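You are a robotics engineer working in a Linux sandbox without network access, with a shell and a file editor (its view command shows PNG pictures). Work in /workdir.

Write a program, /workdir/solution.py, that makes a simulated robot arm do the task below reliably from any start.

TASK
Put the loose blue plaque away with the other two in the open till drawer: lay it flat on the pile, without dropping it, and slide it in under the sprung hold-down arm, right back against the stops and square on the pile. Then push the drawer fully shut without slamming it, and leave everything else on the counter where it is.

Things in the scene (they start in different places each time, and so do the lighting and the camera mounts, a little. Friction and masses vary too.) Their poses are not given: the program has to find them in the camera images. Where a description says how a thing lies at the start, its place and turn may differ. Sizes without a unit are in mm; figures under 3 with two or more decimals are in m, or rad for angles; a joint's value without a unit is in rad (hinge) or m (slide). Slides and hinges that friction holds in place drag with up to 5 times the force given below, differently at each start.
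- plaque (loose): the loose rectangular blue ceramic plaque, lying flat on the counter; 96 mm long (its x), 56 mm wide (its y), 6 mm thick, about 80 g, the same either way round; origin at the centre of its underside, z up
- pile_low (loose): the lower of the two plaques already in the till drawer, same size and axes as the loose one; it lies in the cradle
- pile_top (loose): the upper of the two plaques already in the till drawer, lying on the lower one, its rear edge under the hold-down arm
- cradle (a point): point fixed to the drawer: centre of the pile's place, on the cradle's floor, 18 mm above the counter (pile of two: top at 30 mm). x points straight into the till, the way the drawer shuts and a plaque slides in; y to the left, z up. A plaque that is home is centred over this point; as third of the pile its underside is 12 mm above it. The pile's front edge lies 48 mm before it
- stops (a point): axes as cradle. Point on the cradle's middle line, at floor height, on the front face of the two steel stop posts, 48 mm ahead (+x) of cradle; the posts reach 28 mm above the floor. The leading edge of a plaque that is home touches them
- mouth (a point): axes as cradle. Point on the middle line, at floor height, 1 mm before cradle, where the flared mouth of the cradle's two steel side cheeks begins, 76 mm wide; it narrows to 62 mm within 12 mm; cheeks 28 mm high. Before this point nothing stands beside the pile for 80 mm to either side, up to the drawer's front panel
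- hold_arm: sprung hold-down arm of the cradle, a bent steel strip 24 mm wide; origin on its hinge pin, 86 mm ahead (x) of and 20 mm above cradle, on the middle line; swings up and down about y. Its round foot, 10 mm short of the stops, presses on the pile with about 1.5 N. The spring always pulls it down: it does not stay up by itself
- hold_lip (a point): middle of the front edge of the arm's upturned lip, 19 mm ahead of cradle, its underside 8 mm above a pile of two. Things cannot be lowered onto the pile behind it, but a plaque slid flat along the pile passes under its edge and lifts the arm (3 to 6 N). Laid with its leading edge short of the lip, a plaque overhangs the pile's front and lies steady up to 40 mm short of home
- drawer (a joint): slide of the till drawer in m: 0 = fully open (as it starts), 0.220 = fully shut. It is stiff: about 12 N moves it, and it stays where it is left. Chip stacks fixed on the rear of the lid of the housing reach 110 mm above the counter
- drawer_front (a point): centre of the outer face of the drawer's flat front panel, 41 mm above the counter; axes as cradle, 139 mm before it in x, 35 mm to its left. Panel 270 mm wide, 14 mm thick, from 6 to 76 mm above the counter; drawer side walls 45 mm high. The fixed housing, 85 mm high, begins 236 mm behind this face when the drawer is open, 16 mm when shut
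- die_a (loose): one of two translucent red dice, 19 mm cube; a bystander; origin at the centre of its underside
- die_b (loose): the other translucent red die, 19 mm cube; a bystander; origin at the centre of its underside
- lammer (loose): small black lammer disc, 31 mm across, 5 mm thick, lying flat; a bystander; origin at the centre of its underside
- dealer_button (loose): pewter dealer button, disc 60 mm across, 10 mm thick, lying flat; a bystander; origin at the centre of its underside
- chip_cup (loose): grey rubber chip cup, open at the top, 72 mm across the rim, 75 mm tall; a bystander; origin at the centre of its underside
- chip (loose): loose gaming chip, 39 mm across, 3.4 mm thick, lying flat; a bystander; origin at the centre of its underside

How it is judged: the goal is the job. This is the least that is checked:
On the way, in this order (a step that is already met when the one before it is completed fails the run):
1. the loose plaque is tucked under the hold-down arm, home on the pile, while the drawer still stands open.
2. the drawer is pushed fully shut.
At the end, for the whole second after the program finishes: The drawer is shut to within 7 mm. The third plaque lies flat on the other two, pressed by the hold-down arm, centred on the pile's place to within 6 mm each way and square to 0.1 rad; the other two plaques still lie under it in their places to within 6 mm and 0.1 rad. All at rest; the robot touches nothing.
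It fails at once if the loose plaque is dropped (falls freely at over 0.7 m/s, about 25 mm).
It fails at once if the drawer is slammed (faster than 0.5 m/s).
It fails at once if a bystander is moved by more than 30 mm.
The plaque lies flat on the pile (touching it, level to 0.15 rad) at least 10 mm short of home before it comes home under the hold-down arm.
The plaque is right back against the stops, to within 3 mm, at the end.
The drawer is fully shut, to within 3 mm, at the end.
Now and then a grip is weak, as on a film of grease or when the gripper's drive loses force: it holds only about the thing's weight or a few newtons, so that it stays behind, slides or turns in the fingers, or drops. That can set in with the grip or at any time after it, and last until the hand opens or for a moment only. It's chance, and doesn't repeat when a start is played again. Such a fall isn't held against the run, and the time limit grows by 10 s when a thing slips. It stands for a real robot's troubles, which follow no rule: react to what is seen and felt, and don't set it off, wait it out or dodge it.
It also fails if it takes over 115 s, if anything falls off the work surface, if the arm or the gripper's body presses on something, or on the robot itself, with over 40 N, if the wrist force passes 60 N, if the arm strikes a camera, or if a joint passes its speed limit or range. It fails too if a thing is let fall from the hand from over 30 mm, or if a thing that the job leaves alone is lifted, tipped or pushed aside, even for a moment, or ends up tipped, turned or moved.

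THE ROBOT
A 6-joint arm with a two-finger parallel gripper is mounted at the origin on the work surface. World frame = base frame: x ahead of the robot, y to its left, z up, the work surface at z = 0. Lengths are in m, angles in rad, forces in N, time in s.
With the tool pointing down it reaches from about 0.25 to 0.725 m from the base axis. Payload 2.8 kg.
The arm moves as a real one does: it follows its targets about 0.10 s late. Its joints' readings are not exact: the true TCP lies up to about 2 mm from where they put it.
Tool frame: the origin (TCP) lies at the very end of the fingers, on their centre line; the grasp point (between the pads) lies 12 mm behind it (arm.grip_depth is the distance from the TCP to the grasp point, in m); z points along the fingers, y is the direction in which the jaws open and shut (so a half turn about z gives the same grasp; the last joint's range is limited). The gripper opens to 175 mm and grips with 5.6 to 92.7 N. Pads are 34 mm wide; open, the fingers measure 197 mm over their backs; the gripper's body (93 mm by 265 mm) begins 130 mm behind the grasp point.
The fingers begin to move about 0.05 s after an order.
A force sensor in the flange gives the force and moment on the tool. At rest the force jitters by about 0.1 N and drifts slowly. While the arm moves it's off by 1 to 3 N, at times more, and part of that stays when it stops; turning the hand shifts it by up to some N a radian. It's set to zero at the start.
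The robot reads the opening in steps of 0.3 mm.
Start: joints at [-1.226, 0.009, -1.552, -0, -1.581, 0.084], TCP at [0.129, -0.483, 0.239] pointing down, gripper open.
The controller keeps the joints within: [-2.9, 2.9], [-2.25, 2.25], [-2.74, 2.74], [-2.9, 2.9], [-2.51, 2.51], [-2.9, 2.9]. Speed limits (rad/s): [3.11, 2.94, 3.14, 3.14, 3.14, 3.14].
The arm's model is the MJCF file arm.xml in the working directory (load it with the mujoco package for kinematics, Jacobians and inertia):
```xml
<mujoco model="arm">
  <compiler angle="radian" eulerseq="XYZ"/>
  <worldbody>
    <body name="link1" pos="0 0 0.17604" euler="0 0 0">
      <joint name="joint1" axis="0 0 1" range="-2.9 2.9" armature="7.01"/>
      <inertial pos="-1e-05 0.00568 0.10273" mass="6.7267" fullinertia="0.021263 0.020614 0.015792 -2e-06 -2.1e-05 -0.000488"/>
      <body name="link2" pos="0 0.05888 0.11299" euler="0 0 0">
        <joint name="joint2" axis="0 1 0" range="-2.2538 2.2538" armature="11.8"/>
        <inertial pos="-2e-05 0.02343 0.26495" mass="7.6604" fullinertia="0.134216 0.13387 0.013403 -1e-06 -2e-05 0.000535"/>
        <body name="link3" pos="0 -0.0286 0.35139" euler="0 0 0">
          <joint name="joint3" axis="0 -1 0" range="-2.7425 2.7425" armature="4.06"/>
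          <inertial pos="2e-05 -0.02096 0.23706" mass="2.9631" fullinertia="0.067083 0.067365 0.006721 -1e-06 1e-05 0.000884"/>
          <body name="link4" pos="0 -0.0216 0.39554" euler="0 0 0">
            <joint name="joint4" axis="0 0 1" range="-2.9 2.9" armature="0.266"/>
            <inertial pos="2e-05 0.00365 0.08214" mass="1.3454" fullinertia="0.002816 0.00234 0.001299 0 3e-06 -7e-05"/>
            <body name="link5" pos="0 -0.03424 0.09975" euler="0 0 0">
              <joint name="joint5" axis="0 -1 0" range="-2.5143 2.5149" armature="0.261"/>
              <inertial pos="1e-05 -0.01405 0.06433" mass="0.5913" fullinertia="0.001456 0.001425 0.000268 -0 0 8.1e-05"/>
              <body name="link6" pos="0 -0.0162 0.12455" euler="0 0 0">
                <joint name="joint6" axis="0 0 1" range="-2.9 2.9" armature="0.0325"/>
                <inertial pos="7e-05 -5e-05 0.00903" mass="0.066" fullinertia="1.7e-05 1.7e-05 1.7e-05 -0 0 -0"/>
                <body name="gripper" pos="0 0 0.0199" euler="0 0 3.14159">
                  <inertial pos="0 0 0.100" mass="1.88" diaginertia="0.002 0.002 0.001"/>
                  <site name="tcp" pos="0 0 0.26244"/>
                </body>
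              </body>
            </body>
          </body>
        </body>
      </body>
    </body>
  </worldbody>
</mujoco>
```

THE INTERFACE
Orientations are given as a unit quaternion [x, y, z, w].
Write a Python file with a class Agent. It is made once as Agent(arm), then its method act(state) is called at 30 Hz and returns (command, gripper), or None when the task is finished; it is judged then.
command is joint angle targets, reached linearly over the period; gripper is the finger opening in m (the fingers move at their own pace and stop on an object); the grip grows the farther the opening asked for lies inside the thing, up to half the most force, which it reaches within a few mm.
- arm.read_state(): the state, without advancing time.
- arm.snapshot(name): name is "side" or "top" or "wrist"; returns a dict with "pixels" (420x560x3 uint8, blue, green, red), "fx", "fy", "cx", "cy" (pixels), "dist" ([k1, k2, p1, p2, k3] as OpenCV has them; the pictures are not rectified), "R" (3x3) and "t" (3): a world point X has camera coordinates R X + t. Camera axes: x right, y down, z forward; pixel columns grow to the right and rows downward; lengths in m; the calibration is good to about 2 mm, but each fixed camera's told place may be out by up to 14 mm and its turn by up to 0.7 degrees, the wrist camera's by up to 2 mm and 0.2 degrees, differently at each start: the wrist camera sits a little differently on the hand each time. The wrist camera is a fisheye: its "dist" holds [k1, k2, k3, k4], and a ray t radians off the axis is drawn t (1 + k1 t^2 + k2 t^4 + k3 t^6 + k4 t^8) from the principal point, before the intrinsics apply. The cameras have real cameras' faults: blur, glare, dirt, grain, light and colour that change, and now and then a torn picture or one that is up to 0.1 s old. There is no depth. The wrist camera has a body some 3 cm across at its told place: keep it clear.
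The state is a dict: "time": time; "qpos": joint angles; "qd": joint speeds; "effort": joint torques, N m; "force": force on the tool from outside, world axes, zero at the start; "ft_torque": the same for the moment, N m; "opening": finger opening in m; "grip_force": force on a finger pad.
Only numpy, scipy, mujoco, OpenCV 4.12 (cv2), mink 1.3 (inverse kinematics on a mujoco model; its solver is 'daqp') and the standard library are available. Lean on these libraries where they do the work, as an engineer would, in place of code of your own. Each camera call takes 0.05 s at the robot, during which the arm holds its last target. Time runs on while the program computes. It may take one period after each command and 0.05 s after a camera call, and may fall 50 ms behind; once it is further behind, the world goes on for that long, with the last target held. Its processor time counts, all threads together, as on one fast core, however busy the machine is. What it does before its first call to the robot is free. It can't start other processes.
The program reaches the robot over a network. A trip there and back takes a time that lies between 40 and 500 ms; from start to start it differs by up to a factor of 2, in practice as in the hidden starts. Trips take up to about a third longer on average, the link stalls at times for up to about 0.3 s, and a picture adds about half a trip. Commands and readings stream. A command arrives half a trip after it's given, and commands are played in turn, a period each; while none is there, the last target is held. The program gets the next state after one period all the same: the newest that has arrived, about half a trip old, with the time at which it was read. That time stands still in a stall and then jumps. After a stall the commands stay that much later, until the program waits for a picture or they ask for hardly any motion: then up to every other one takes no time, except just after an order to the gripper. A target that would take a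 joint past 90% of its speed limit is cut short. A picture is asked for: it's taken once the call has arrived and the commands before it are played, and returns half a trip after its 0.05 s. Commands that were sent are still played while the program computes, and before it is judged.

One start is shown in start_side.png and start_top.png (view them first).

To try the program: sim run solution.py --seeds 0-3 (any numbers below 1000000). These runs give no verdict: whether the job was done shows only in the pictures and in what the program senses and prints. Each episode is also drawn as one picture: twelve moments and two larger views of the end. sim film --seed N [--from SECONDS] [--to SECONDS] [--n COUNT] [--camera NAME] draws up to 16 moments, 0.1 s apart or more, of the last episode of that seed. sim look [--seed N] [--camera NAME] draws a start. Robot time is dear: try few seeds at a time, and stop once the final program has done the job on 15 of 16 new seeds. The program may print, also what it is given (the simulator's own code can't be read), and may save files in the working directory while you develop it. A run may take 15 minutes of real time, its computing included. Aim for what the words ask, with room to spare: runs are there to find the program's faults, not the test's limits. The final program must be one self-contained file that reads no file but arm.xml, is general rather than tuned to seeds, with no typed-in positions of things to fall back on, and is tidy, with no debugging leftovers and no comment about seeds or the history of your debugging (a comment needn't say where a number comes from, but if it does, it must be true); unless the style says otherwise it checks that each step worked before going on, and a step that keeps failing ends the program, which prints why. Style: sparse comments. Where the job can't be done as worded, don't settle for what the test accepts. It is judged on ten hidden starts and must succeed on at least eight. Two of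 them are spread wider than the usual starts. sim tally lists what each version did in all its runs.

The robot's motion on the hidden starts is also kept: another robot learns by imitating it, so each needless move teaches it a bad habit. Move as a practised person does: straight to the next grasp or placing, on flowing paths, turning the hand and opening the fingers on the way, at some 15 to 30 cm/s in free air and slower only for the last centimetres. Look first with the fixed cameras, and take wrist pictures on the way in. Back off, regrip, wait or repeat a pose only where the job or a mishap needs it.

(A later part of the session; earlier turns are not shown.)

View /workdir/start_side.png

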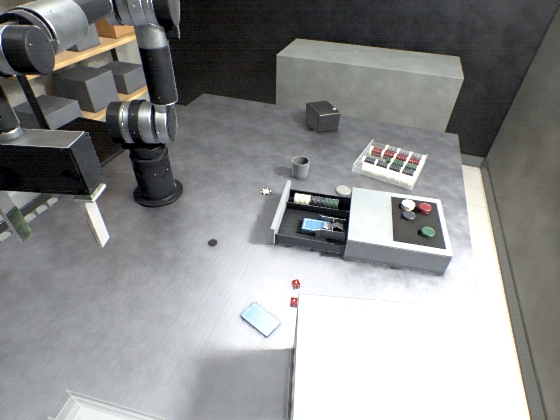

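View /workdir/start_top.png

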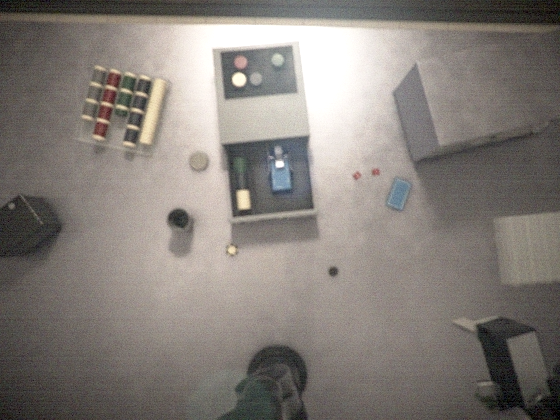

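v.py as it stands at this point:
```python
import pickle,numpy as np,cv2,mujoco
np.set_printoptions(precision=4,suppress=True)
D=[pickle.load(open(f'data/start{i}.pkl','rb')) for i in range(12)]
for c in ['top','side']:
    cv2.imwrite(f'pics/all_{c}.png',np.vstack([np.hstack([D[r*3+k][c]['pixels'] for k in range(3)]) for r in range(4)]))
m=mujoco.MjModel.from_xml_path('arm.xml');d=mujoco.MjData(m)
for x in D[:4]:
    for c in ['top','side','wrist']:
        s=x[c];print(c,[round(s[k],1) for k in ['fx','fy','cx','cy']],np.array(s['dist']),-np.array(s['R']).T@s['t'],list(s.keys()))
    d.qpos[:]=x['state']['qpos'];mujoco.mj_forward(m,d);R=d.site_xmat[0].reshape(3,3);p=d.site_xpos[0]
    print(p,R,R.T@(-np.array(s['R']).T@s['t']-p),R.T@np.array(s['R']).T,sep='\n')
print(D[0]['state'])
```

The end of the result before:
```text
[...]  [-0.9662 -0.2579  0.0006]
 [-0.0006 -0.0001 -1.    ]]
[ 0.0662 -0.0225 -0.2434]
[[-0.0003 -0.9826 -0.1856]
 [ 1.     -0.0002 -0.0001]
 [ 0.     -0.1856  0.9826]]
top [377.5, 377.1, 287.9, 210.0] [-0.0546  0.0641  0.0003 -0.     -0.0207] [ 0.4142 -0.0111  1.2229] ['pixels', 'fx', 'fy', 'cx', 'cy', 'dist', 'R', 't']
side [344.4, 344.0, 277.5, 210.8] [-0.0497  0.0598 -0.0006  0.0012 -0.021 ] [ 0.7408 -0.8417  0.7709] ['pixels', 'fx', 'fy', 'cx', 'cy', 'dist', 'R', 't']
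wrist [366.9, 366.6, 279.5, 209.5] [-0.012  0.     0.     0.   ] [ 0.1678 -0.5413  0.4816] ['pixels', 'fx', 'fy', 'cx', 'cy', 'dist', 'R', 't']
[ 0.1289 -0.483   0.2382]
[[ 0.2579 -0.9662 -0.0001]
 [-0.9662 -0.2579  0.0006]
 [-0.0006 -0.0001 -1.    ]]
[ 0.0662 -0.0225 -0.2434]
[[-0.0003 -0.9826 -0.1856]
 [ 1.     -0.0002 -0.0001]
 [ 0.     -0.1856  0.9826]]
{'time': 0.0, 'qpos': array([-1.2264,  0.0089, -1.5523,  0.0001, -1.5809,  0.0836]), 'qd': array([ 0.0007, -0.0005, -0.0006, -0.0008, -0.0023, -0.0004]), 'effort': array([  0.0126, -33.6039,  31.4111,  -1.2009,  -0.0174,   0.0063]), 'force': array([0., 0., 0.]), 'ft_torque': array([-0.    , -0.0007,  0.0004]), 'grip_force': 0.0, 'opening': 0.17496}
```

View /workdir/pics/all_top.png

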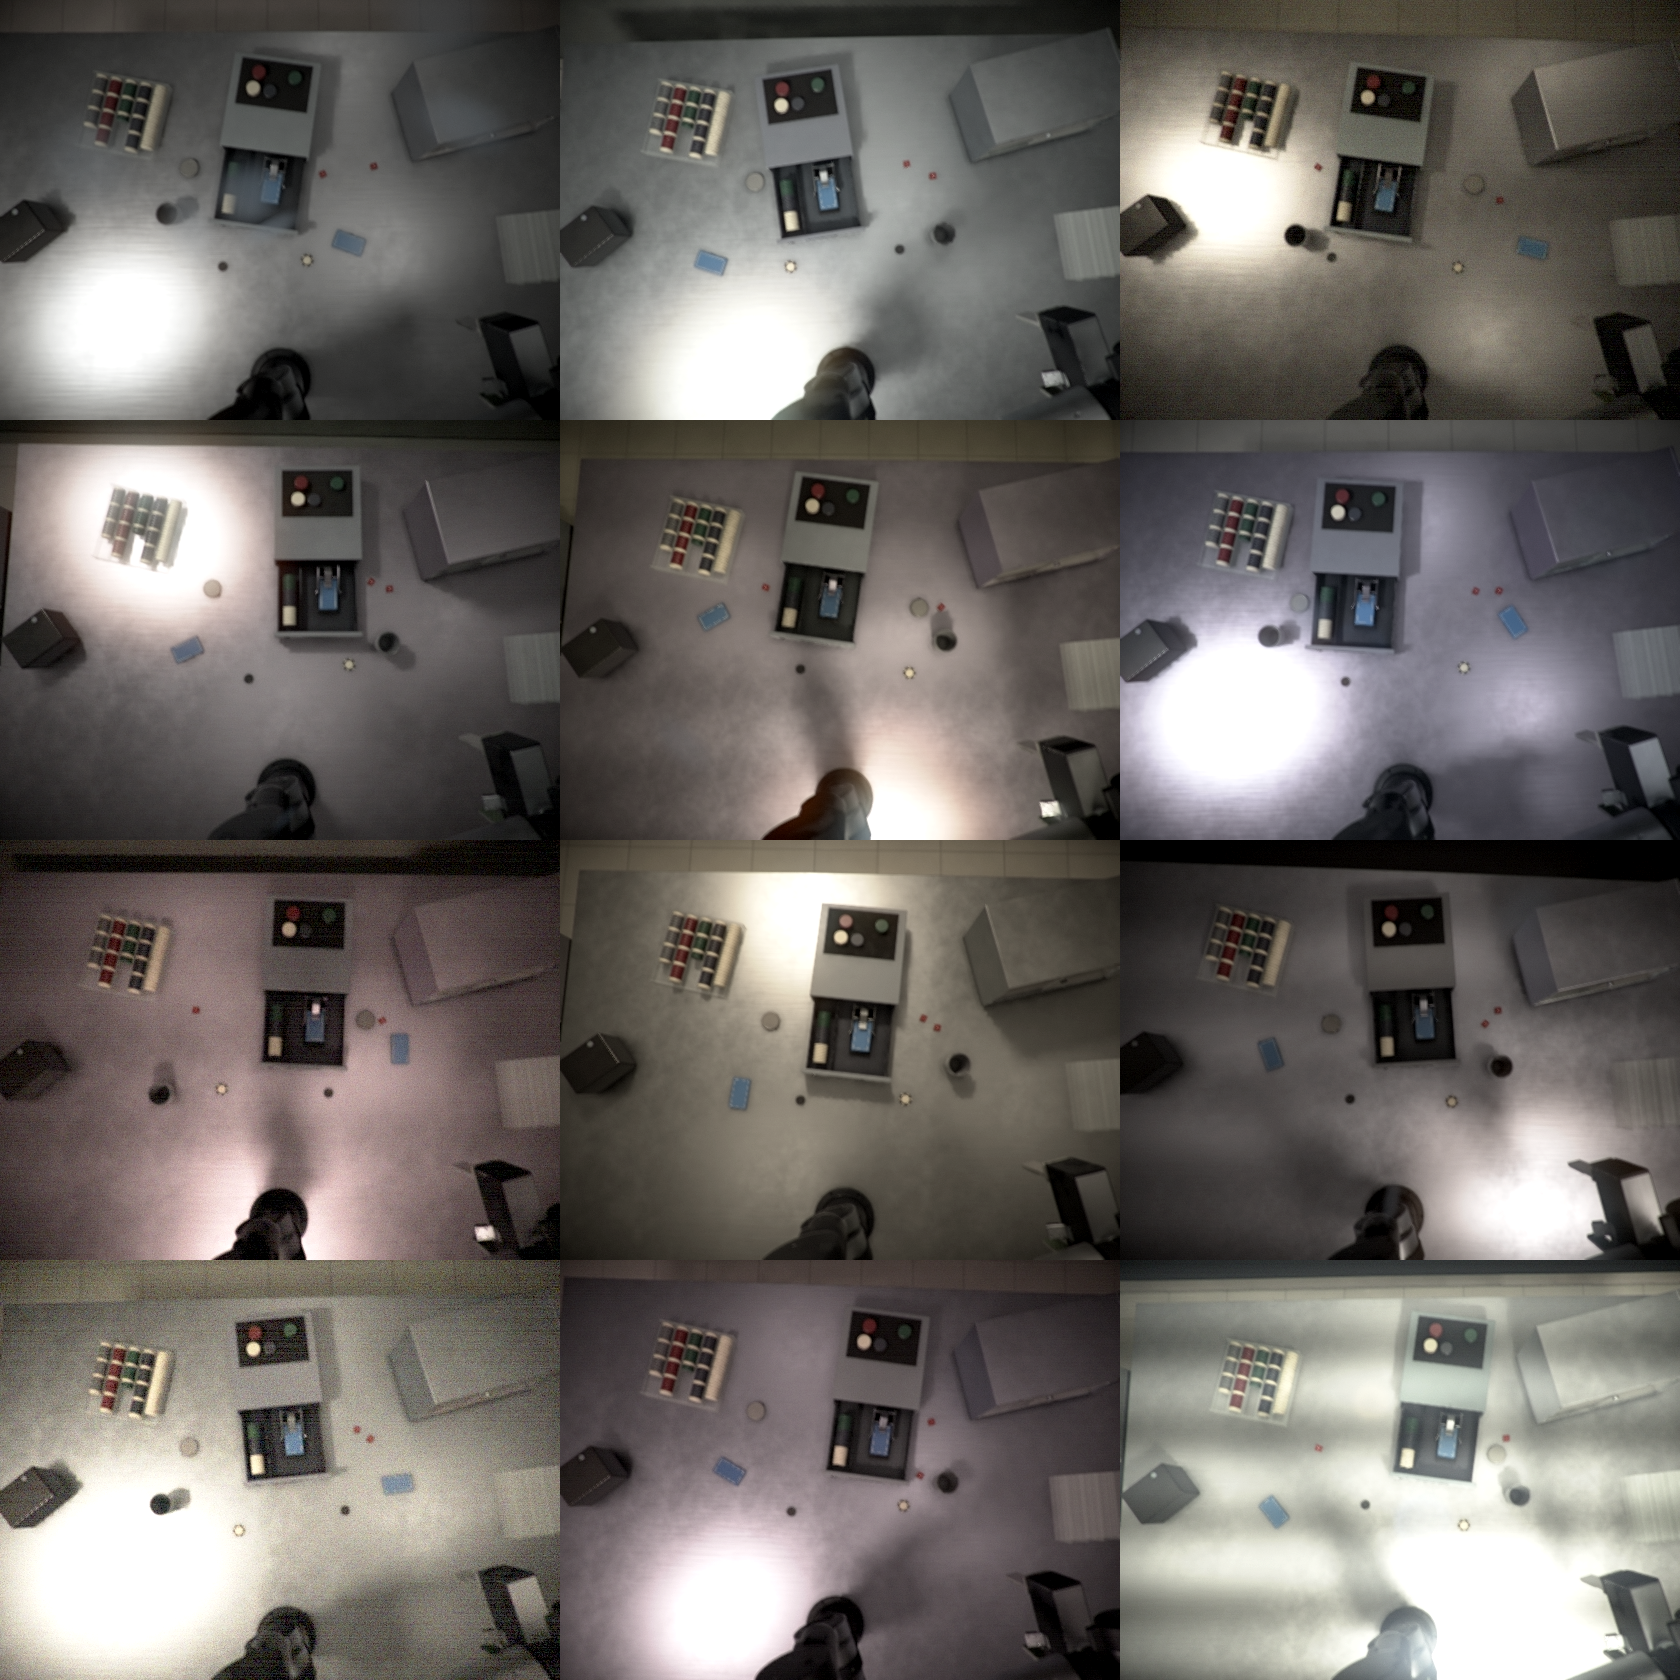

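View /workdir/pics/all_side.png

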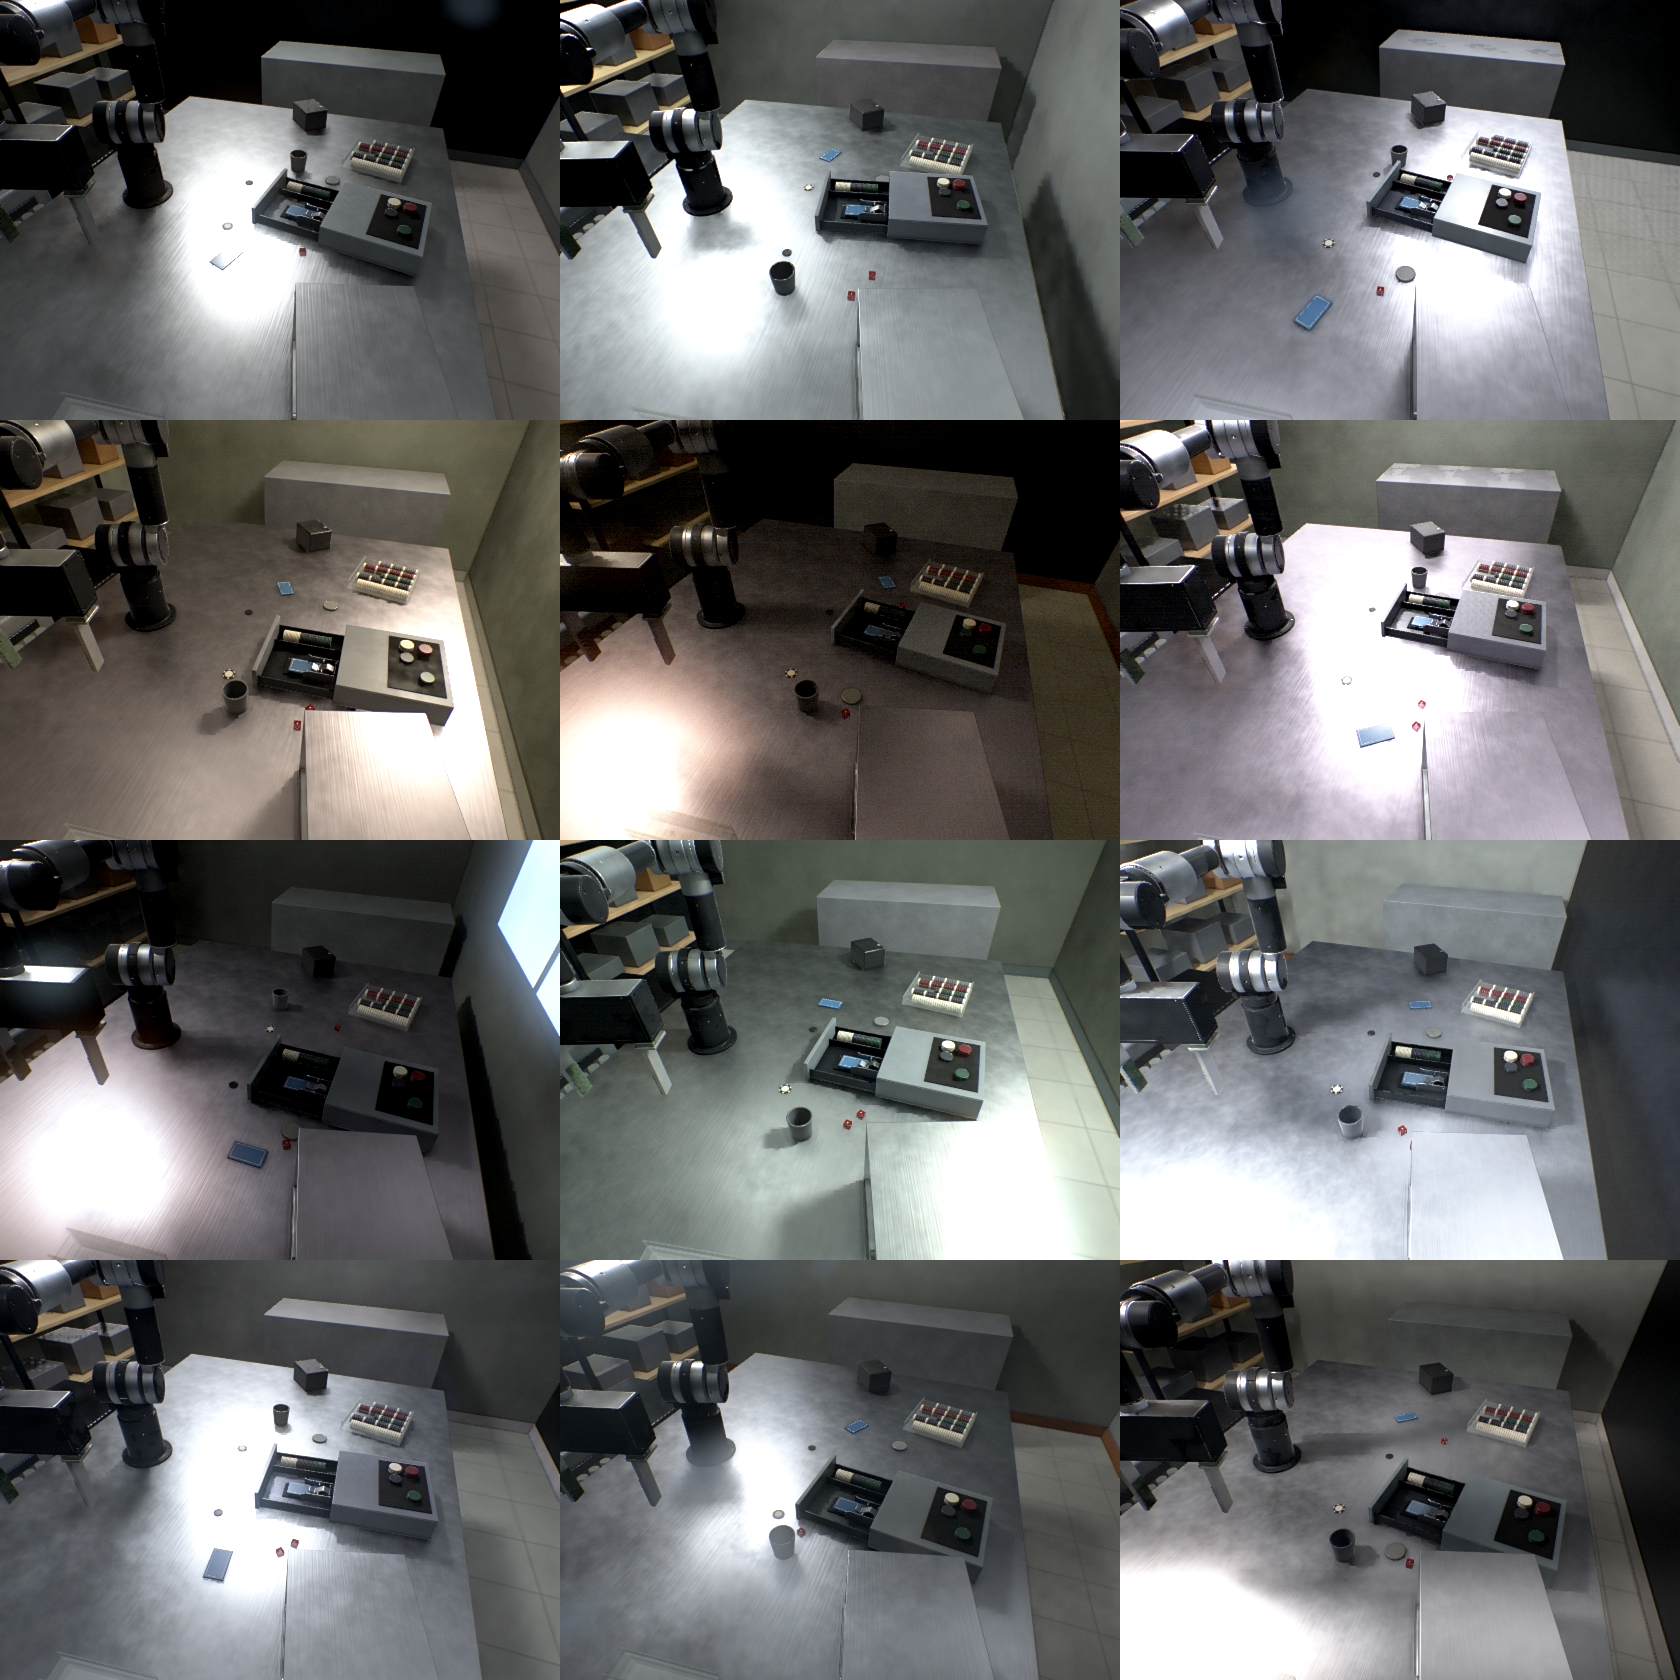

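```bash
cd /workdir; cat > cam.py <<'E'
import pickle,numpy as np,cv2
np.set_printoptions(precision=4,suppress=True,linewidth=160)
class View:
    def __init__(s,shot,fisheye=False):
        s.img=shot['pixels'];s.R=np.array(shot['R'],float);s.t=np.array(shot['t'],float)
        s.K=np.array([[shot['fx'],0,shot['cx']],[0,shot['fy'],shot['cy']],[0,0,1.]]);s.dist=np.array(shot['dist'],float);s.fish=len(s.dist)==4
        s.eye=-s.R.T@s.t
    def project(s,P):
        c=(np.reshape(P,(-1,3))@s.R.T+s.t)[:,None];z=np.zeros(3)
        f=cv2.fisheye.projectPoints if s.fish else cv2.projectPoints
        return f(c,z,z,s.K,s.dist)[0].reshape(np.shape(P)[:-1]+(2,))
    def ray(s,uv):
        f=cv2.fisheye.undistortPoints if s.fish else cv2.undistortPoints
        n=f(np.array(uv,float).reshape(-1,1,2),s.K,s.dist).reshape(-1,2)
        return np.c_[n,np.ones(len(n))]@s.R
    def back(s,uv,z):
        r=s.ray(uv);return s.eye+r*((z-s.eye[2])/r[:,2:])
    def ortho(s,pose,z,xr,yr,res):
        x,y=np.meshgrid(np.arange(xr[1],xr[0],-res),np.arange(yr[1],yr[0],-res),indexing='ij')
        c,n=np.cos(pose[2]),np.sin(pose[2])
        uv=s.project(np.stack([pose[0]+c*x-n*y,pose[1]+n*x+c*y,x*0+z],-1)).astype('f4')
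        return cv2.remap(s.img,uv,None,cv2.INTER_CUBIC)
E
cat > v.py <<'E'
from cam import *
D=[pickle.load(open(f'data/start{i}.pkl','rb')) for i in range(12)]
o=[]
for i in [3,5,7]:
    o.append(np.hstack([View(D[i][c]).ortho((0,0,0),z,(.25,1.0),(-.6,.5),.002) for c,z in [('top',.085),('top',0.),('side',.085)]]))
cv2.imwrite('pics/a.png',np.vstack(o))
o=[]
for d in D:
    im=cv2.GaussianBlur(d['top']['pixels'].astype('f4'),(0,0),1.2)+10
    b=np.log(im[...,0])*.6+.4*np.log(im[...,1])-np.log(im[...,2]);b-=np.median(b)
    o.append(np.clip(b*250+80,0,255).astype('u1'))
cv2.imwrite('pics/b.png',np.vstack([np.hstack(o[r*3:r*3+3]) for r in range(4)]))
v=View(D[3]['top']);w=View(D[3]['side'])
print(v.back([[424,160],[402,93]],0))
for z in [.12,.15,.18,.2,.22]: print(z,v.back([[451,144],[426,62]],z)[:,:2].ravel(),w.back([[305,291],[424,293]],z)[:,:2].ravel())
E
python v.py
```

View /workdir/pics/a.png

View /workdir/pics/b.png

```text
[[ 0.6768 -0.4487  0.    ]
 [ 0.9026 -0.3764  0.    ]]
0.12 [ 0.7018 -0.4874  0.9543 -0.4143] [ 0.6701 -0.3534  0.9358 -0.2822]
0.15 [ 0.6939 -0.4745  0.9396 -0.4033] [ 0.6733 -0.376   0.9268 -0.308 ]
0.18 [ 0.6861 -0.4615  0.9249 -0.3923] [ 0.6766 -0.3985  0.9179 -0.3338]
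0.2 [ 0.6809 -0.4529  0.9151 -0.385 ] [ 0.6788 -0.4135  0.9119 -0.351 ]
0.22 [ 0.6757 -0.4442  0.9053 -0.3777] [ 0.681  -0.4285  0.9059 -0.3682]
```

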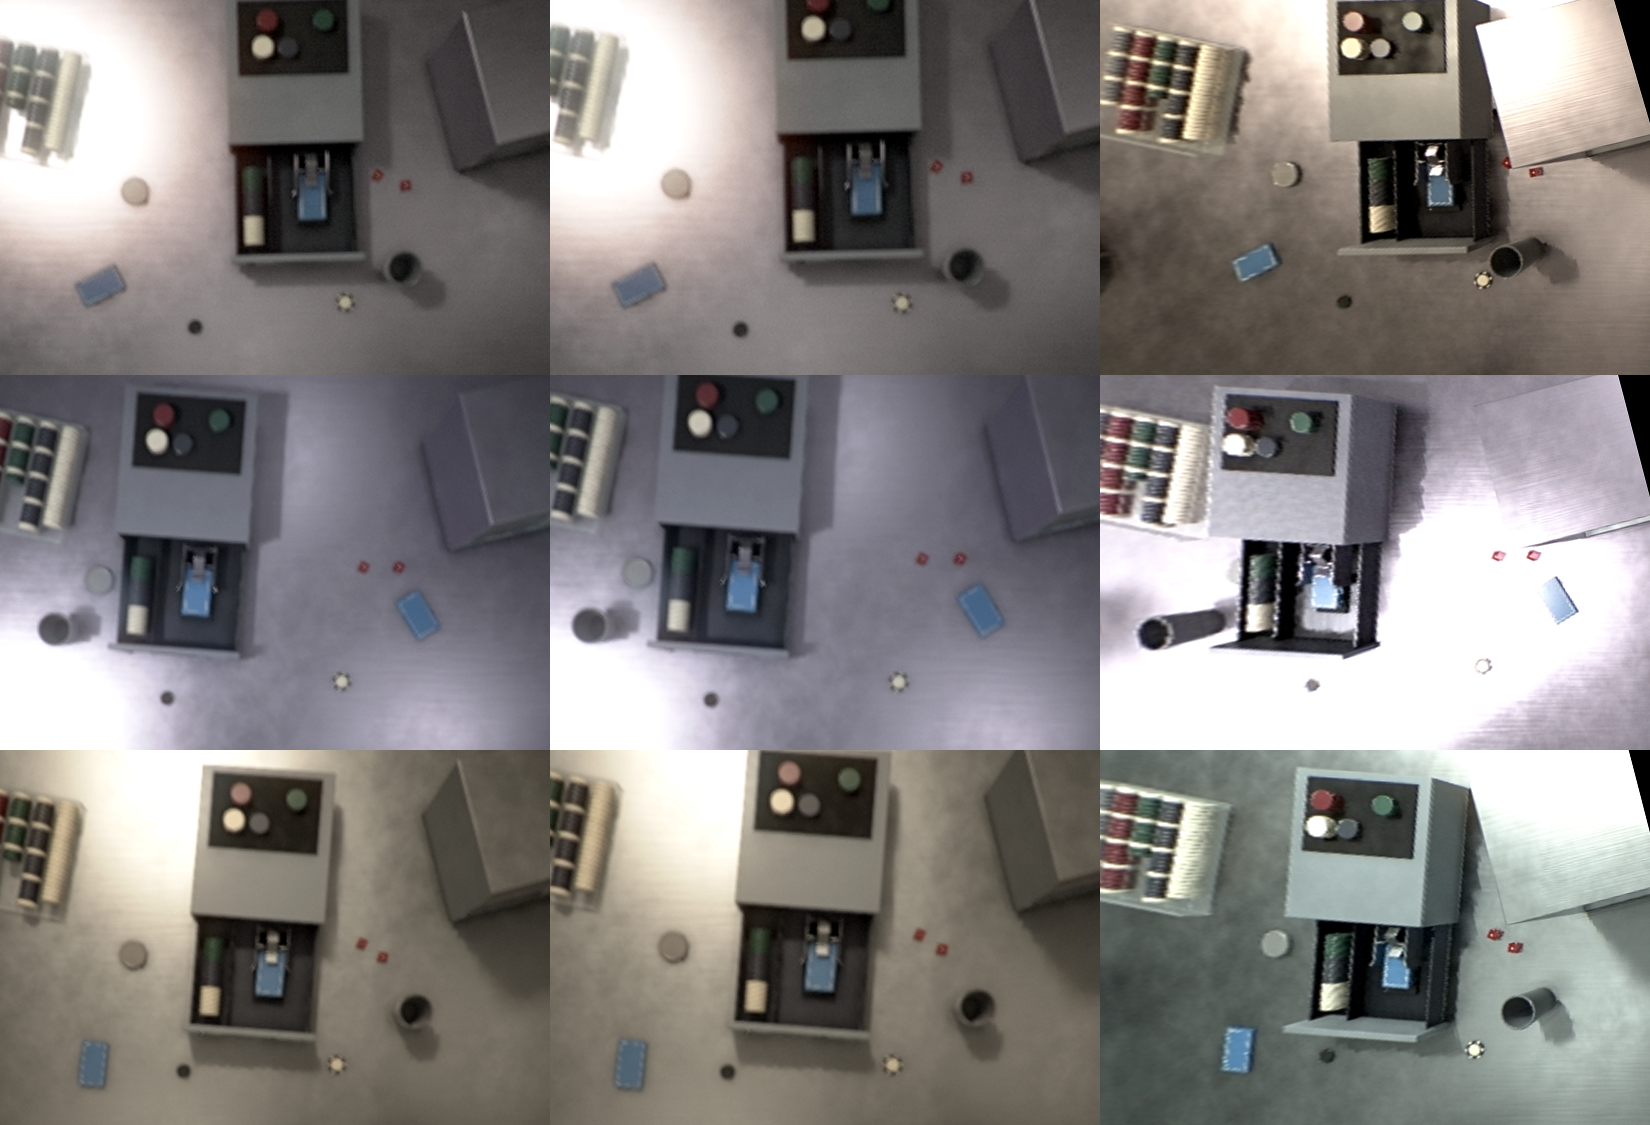

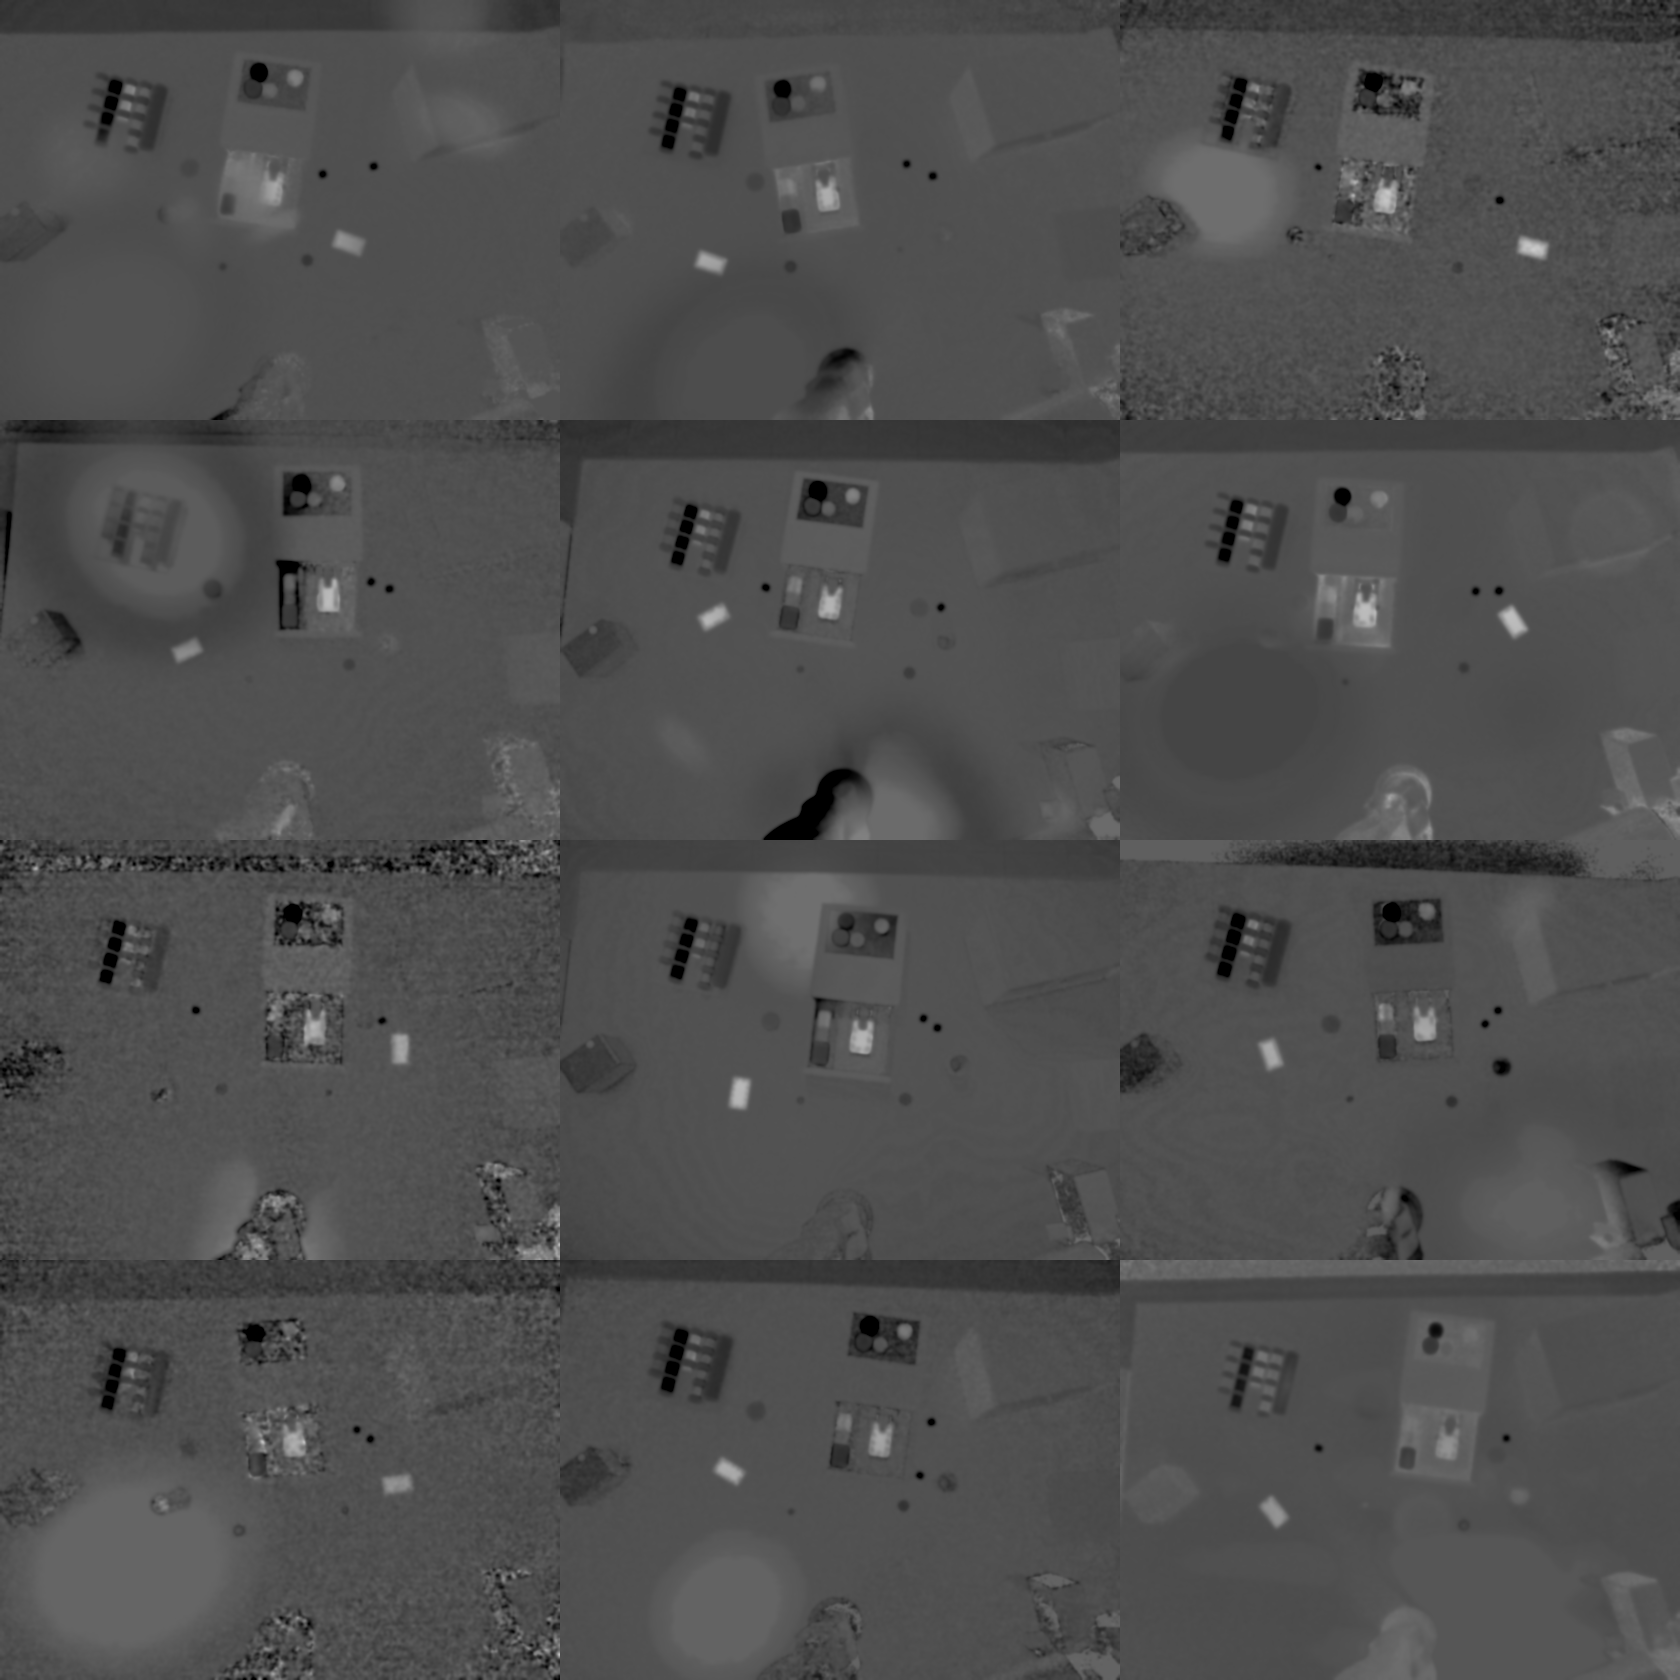

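```bash
cd /workdir; cat > base.py <<'E'
import cv2
import mink
import mujoco
import numpy as np
from scipy.ndimage import gaussian_filter1d
from scipy.optimize import least_squares
from scipy.spatial.transform import Rotation

cv2.setNumThreads(1)
DT = 1 / 30
LENGTH, WIDTH, THICK = 0.096, 0.056, 0.006
PILE_TOP = 0.030


def wrap(angle, period=2 * np.pi):
    return (angle + period / 2) % period - period / 2


def to_world(frame, points):
    """Points given in a frame (x, y, yaw) on the counter, in world coordinates."""
    c, s = np.cos(frame[2]), np.sin(frame[2])
    return np.asarray(points) @ [[c, s, 0], [-s, c, 0], [0, 0, 1]] + [frame[0], frame[1], 0]


def to_frame(frame, points):
    return to_world((0, 0, -frame[2]), np.asarray(points) - [frame[0], frame[1], 0])


def hand_pose(frame, x, y, z, tilt=0.0):
    """A hand pose is (x, y, z, yaw, tilt); tilt swings the fingertips forward."""
    return np.r_[to_world(frame, [x, y, z]), frame[2], tilt]


class View:
    """One calibrated picture."""

    def __init__(self, shot):
        self.image = shot["pixels"].astype(np.float32)
        self.R, self.t = np.array(shot["R"], float), np.array(shot["t"], float)
        self.K = np.array([[shot["fx"], 0, shot["cx"]], [0, shot["fy"], shot["cy"]], [0, 0, 1.0]])
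        self.dist = np.array(shot["dist"], float)
        self.lens = cv2.fisheye if len(self.dist) == 4 else cv2

    @property
    def eye(self):
        return -self.R.T @ self.t

    def project(self, points):
        local = np.reshape(points, (-1, 1, 3)) @ self.R.T + self.t
        pixels = self.lens.projectPoints(local, np.zeros(3), np.zeros(3), self.K, self.dist)[0]
        return pixels.reshape(np.shape(points)[:-1] + (2,))

    def sample(self, pixels):
        return cv2.remap(self.image, pixels.astype(np.float32), None, cv2.INTER_LINEAR,
                         borderMode=cv2.BORDER_REPLICATE)


class Plan:
    """A picture redrawn on a level square at height z; columns run along x, rows along y."""

    def __init__(self, view, centre, z, half, cell):
        coarse = int(2 * half / cell / 8)
        self.cell = cell
        self.origin = np.asarray(centre[:2]) - (8 * coarse - 1) / 2 * cell
        ticks = (8 * np.arange(coarse) + 3.5) * cell
        x, y = np.meshgrid(self.origin[0] + ticks, self.origin[1] + ticks)
        pixels = view.project(np.dstack([x, y, np.full_like(x, z)]))
        self.image = view.sample(cv2.resize(pixels, None, fx=8, fy=8))
        logs = np.log(cv2.GaussianBlur(self.image, (0, 0), 1) + 15)
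        self.blue = logs @ np.float32([0.6, 0.4, -1])
        self.light = logs @ np.float32([0.3, 0.4, 0.3])
        ticks = np.arange(8 * coarse) * cell
        self.x, self.y = np.meshgrid(self.origin[0] + ticks, self.origin[1] + ticks)

    def paint(self, patches, yaw):
        """A kernel, centred on the frame's origin, of patches (x0, x1, y0, y1, value)."""
        reach = max(np.hypot(max(-p[0], p[1]), max(-p[2], p[3])) for p in patches)
        half = int(reach / self.cell) + 1
        kernel = np.zeros((2 * half + 1, 2 * half + 1), np.float32)
        for x0, x1, y0, y1, value in patches:
            corners = to_world((0, 0, yaw), [[x0, y0, 0], [x1, y0, 0], [x1, y1, 0], [x0, y1, 0]])
            corners = np.round(16 * (corners[:, :2] / self.cell + half)).astype(np.int32)
            cv2.fillConvexPoly(kernel, corners, value, shift=4)
        kernel[kernel > 0] /= kernel[kernel > 0].sum()
        kernel[kernel < 0] /= -kernel[kernel < 0].sum()
        return kernel

    def contrast(self, layer, patches, yaw):
        return cv2.filter2D(layer, -1, self.paint(patches, yaw), borderType=cv2.BORDER_REPLICATE)

    def best(self, score_map, yaws):
        found = []
        for yaw in yaws:
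            _, score, _, (col, row) = cv2.minMaxLoc(score_map(yaw))
            found.append((score, self.x[row, col], self.y[row, col], yaw))
        score, *frame = max(found)
        return np.array(frame), score

PLAQUE_PATCH = [(-0.062, 0.062, -0.042, 0.042, -1), (-0.048, 0.048, -0.028, 0.028, 1)]
TILL_PATCH = [(-0.160, 0.400, -0.115, 0.185, 1), (-0.125, 0.100, -0.088, 0.158, -1),
              (0.240, 0.390, -0.077, 0.147, -1), (-0.050, 0.090, -0.035, 0.035, 0)]

def spot_till(view):
    plan = Plan(view, (0.62, 0), 0.055, 0.52, 0.006)
    def score(yaw):
        return (np.maximum(plan.contrast(plan.light, TILL_PATCH, yaw), 0)
                * np.clip(plan.contrast(plan.blue, PLAQUE_PATCH, yaw), 0.02, None) ** 0.25)
    frame, _ = plan.best(score, np.arange(-0.7, 0.71, 0.1))
    return plan.best(score, frame[2] + np.arange(-0.06, 0.07, 0.02))

def spot_plaque(view, till):
    plan = Plan(view, (0.4, 0), THICK, 0.72, 0.005)
    radius = np.hypot(plan.x, plan.y)
    free = (radius > 0.22) & (radius < 0.76) & (plan.x > 0) & (np.hypot(plan.x - till[0], plan.y - till[1]) > 0.1)
    return plan.best(lambda yaw: plan.contrast(plan.blue, PLAQUE_PATCH, yaw) * free, np.arange(0, np.pi, np.pi / 18))

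def near_plaque(view, guess):
    plan = Plan(view, guess, THICK, 0.12, 0.0015)
    return plan.best(lambda yaw: plan.contrast(plan.blue, PLAQUE_PATCH, yaw), guess[2]+np.arange(-.24,.25,.03))

class Kinematics:
    def __init__(self, qpos):
        self.model = mujoco.MjModel.from_xml_path("arm.xml")
        self.target = mink.Configuration(self.model, np.array(qpos))
        self.probe = mink.Configuration(self.model)
        self.task = mink.FrameTask("tcp", "site", position_cost=1.0, orientation_cost=0.3)
        self.limits = [mink.ConfigurationLimit(self.model, min_distance_from_limits=0.03)]

    def forward(self, qpos):
        self.probe.update(np.array(qpos))
        tcp = self.probe.get_transform_frame_to_world("tcp", "site")
        ahead = tcp.rotation().as_matrix()[:, 0]
        return np.r_[tcp.translation(), np.arctan2(ahead[1], ahead[0]), np.arcsin(ahead[2])]

    def inverse(self, pose):
        turn = mink.SO3.from_rpy_radians(np.pi, -pose[4], pose[3])
        self.task.set_target(mink.SE3.from_rotation_and_translation(turn, pose[:3]))
        for _ in range(3):
            speed = mink.solve_ik(self.target, [self.task], DT, "daqp", 1e-6, limits=self.limits)
            self.target.integrate_inplace(speed, DT)
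        return self.target.q


def flowing_path(start, legs, blend):
    """Poses, one per period, along legs (pose, speed), with corners and ends rounded off."""
    poses, times = [start], [0.0]
    for pose, speed in legs:
        step = pose - poses[-1]
        times.append(times[-1] + max(np.linalg.norm(step[:3]) / speed, np.abs(step[3:]).max() / 1.3, 1e-3))
        poses.append(pose)
    window = np.hanning(2 * int(blend / DT / 2) + 3)[1:-1]
    clock = np.arange(2 - len(window), np.ceil(times[-1] / DT) + len(window)) * DT
    return np.transpose([np.convolve(np.interp(clock, times, axis), window / window.sum(), "valid")
                         for axis in np.transpose(poses)])
E
cat > v.py <<'E'
from base import *
import pickle,time
np.set_printoptions(precision=3,suppress=True)
for i in range(12):
    d=pickle.load(open(f'data/start{i}.pkl','rb'));t=time.process_time()
    v=View(d['top']);T,s=spot_till(v);P,s2=spot_plaque(v,T);t=time.process_time()-t
    w=View(d['side']);T2,s3=spot_till(w);P2,s4=spot_plaque(w,T)
    print(i,T,round(s,2),T2,round(s3,2),'|',P,round(s2,2),P2,round(s4,2),round(t,2))
E
python v.py
cat > p1.py <<'E'
import pickle,time
class Agent:
    def __init__(s,arm):
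        s.arm=arm;s.state=arm.read_state();s.kin=Kinematics(s.state['qpos']);s.pose=s.kin.forward(s.state['qpos']);s.grip=.175;s.job=s.run();s.log=[];s.pics={};s.tag=''
    def act(s,st):
        s.state=st
        try: next(s.job)
        except StopIteration:
            n='data/p1_%.3f.pkl'%s.T[0];print(n);pickle.dump((s.log,s.pics,s.T,s.P),open(n,'wb'));return None
        s.log.append((s.tag,s.pose.copy(),s.kin.forward(st['qpos']),s.grip,st))
        return s.kin.inverse(s.pose),s.grip
    def move(s,*legs,blend=.4,stop=None):
        for p in flowing_path(s.pose,legs,blend):
            if stop and stop(): return
            s.pose=p;yield
    def wait(s,t):
        for _ in range(int(t/DT)): yield
    def look(s,c,n):
        s.pics[n]=s.arm.snapshot(c);s.pics[n]['state']=s.arm.read_state();s.pics[n]['cmd']=s.pose.copy();return View(s.pics[n])
    def run(s):
        v=s.look('top','top');s.look('wrist','w0');T,_=spot_till(v);P,_=spot_plaque(v,T);s.T=T
        P[2]=wrap(P[2],np.pi);s.grip=.085;s.tag='go'
        a=hand_pose(P,0,0,.13)
        yield from s.move((a,.28),(hand_pose(P,0,0,.05),.2));yield from s.wait(.3)
        P,sc=near_plaque(s.look('wrist','w1'),P);s.P=P;print(P,sc)
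        s.tag='down'
        yield from s.move((hand_pose(P,0,0,.004),.08));yield from s.wait(1)
        s.look('wrist','w2')
        f=s.state['force'][2];s.tag='touch'
        yield from s.move((hand_pose(P,0,0,-.003),.0015),stop=lambda:s.state['force'][2]-f>4)
        yield from s.wait(.7)
        s.tag='up';yield from s.move((hand_pose(P,0,0,s.pose[2]+.003),.02));yield from s.wait(.5)
        s.tag='grip'
        for g in [.057,.056,.055,.054,.053,.05,.04]:
            s.grip=g;yield from s.wait(.9);print(g,s.state['opening'],s.state['grip_force'])
        s.look('wrist','w3');s.tag='carry'
        yield from s.move((hand_pose(P,0,0,.11),.2),(hand_pose(T,-.07,0,.11),.25));yield from s.wait(.3)
        s.look('wrist','w4')
        yield from s.move((hand_pose(T,-.055,0,.06),.15));yield from s.wait(.3)
        s.look('wrist','w5')
        yield from s.move((hand_pose(T,-.055,0,.1),.15),(hand_pose(T,-.11,0,.1),.15));yield from s.wait(.3)
        s.look('wrist','w6')
E
cat base.py p1.py > probe1.py; sim run probe1.py --seeds 0-3
```

```text
0 [ 0.599  0.021 -0.14 ] 0.35 [0.581 0.009 0.02 ] 0.46 | [ 0.422 -0.213  1.222] 0.14 [0.443 0.002 1.745] 0.06 0.21
1 [0.563 0.063 0.14 ] 0.41 [0.581 0.021 0.28 ] 0.46 | [0.353 0.442 1.222] 0.19 [0.373 0.407 1.222] 0.24 0.19
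2 [ 0.575  0.045 -0.1  ] 0.6 [0.575 0.045 0.06 ] 0.56 | [ 0.412 -0.432  1.396] 0.25 [ 0.417 -0.423  1.396] 0.28 0.21
3 [ 0.617 -0.129  0.02 ] 0.49 [ 0.629 -0.147  0.22 ] 0.49 | [0.427 0.323 2.094] 0.14 [0.443 0.307 2.094] 0.27 0.19
4 [ 0.605  0.057 -0.12 ] 0.57 [0.605 0.021 0.06 ] 0.52 | [0.562 0.438 2.094] 0.2 [0.552 0.433 2.094] 0.35 0.2
5 [ 0.575  0.105 -0.04 ] 0.42 [0.569 0.105 0.1  ] 0.38 | [ 0.532 -0.358  0.524] 0.25 [ 0.527 -0.367  0.698] 0.11 0.2
6 [ 0.599 -0.111 -0.04 ] 0.58 [ 0.611 -0.117  0.14 ] 0.59 | [ 0.532 -0.388  2.967] 0.18 [ 0.542 -0.372  2.967] 0.24 0.19
7 [ 0.563 -0.039 -0.08 ] 0.5 [ 0.563 -0.045  0.06 ] 0.45 | [0.373 0.337 2.967] 0.24 [0.363 0.343 2.967] 0.25 0.2
8 [ 0.605 -0.087  0.06 ] 0.6 [ 0.605 -0.105  0.2  ] 0.36 | [0.493 0.397 0.349] 0.18 [0.493 0.383 0.175] 0.21 0.2
9 [ 0.635 -0.033  0.08 ] 0.45 [ 0.611 -0.045  0.22 ] 0.23 | [ 0.483 -0.367  1.745] 0.15 [ 0.463 -0.378  1.745] 0.12 0.21
10 [ 0.593 -0.123 -0.1  ] 0.49 [ 0.587 -0.123  0.02 ] 0.39 | [0.483 0.363 1.047] 0.2 [0.473 0.387 1.047] 0.21 0.2
11 [ 0.593 -0.129 -0.16 ] 0.3 [ 0.611 -0.141 -0.   ] 0.46 | [0.378 0.433 0.698] 0.17 [0.387 0.442 0.698] 0.23 0.19
seed 0: ran (28.04 s, 0.18 s of it while the program computed)
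  peaks (forces smoothed over 0.04 s; joint_speed as a share of its limit): {'wrist_N': 14.74, 'joint_speed': 0.56}
  printed:
    [ 0.41425    -0.21775     1.22173048] 0.13826552033424377
    0.057 0.05697 0.07097807480022311
    0.056 0.05589 0.08821910821667056
    0.055 0.05562 23.36492031812668
    0.054 0.055080000000000004 46.349684793785855
    0.053 0.055080000000000004 46.3501791949966
    0.05 0.055080000000000004 46.350283451793075
    0.04 0.055080000000000004 46.349709476962744
    data/p1_0.599.pkl
seed 1: ran (28.85 s, 0.17 s of it while the program computed)
  peaks (forces smoothed over 0.04 s; joint_speed as a share of its limit): {'wrist_N': 12.13, 'joint_speed': 0.38}
  printed:
    [0.36075    0.42525    1.25173048] 0.26400133967399597
    0.057 0.05697 0.0062222259293776006
    0.056 0.05589 0.10333537647966295
    0.055 0.05589 3.1043826788663864
    0.054 0.05589 3.104279413819313
    0.053 0.05589 3.1042586266994476
    0.05 0.05589 3.104103058576584
    0.04 0.05589 3.104308806359768
    data/p1_0.563.pkl
seed 2: ran (28.19 s, 0.19 s of it while the program computed)
  peaks (forces smoothed over 0.04 s; joint_speed as a share of its limit): {'wrist_N': 11.2, 'joint_speed': 0.4}
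  printed:
    [ 0.40275   -0.43175    1.3362634] 0.24808183312416077
    0.057 0.05697 0.0
    0.056 0.05589 0.10443911422044039
    0.055 0.05562 23.602994084358215
    0.054 0.055080000000000004 46.34980550967157
    0.053 0.055080000000000004 46.35024947114289
    0.05 0.055080000000000004 46.34998423978686
    0.04 0.055080000000000004 46.349802324548364
    data/p1_0.575.pkl
seed 3: ran (30.93 s, 0.19 s of it while the program computed)
  peaks (forces smoothed over 0.04 s; joint_speed as a share of its limit): {'wrist_N': 13.36, 'joint_speed': 0.35}
  printed:
    [ 0.42975     0.33075    -1.10719755] 0.3042133152484894
    0.057 0.05697 0.09133673971518874
    0.056 0.05589 0.10799938123454922
    0.055 0.05562 24.058486819267273
    0.054 0.055080000000000004 46.35005319491029
    0.053 0.055080000000000004 46.34997446089983
    0.05 0.055080000000000004 46.34998801164329
    0.04 0.055080000000000004 46.34995512664318
    data/p1_0.617.pkl
seed 0 drawn, picture: /workdir/pics/film_16_0.png
seed 1 drawn, picture: /workdir/pics/film_16_1.png
seed 2 drawn, picture: /workdir/pics/film_16_2.png
seed 3 drawn, picture: /workdir/pics/film_16_3.png
4 run
```

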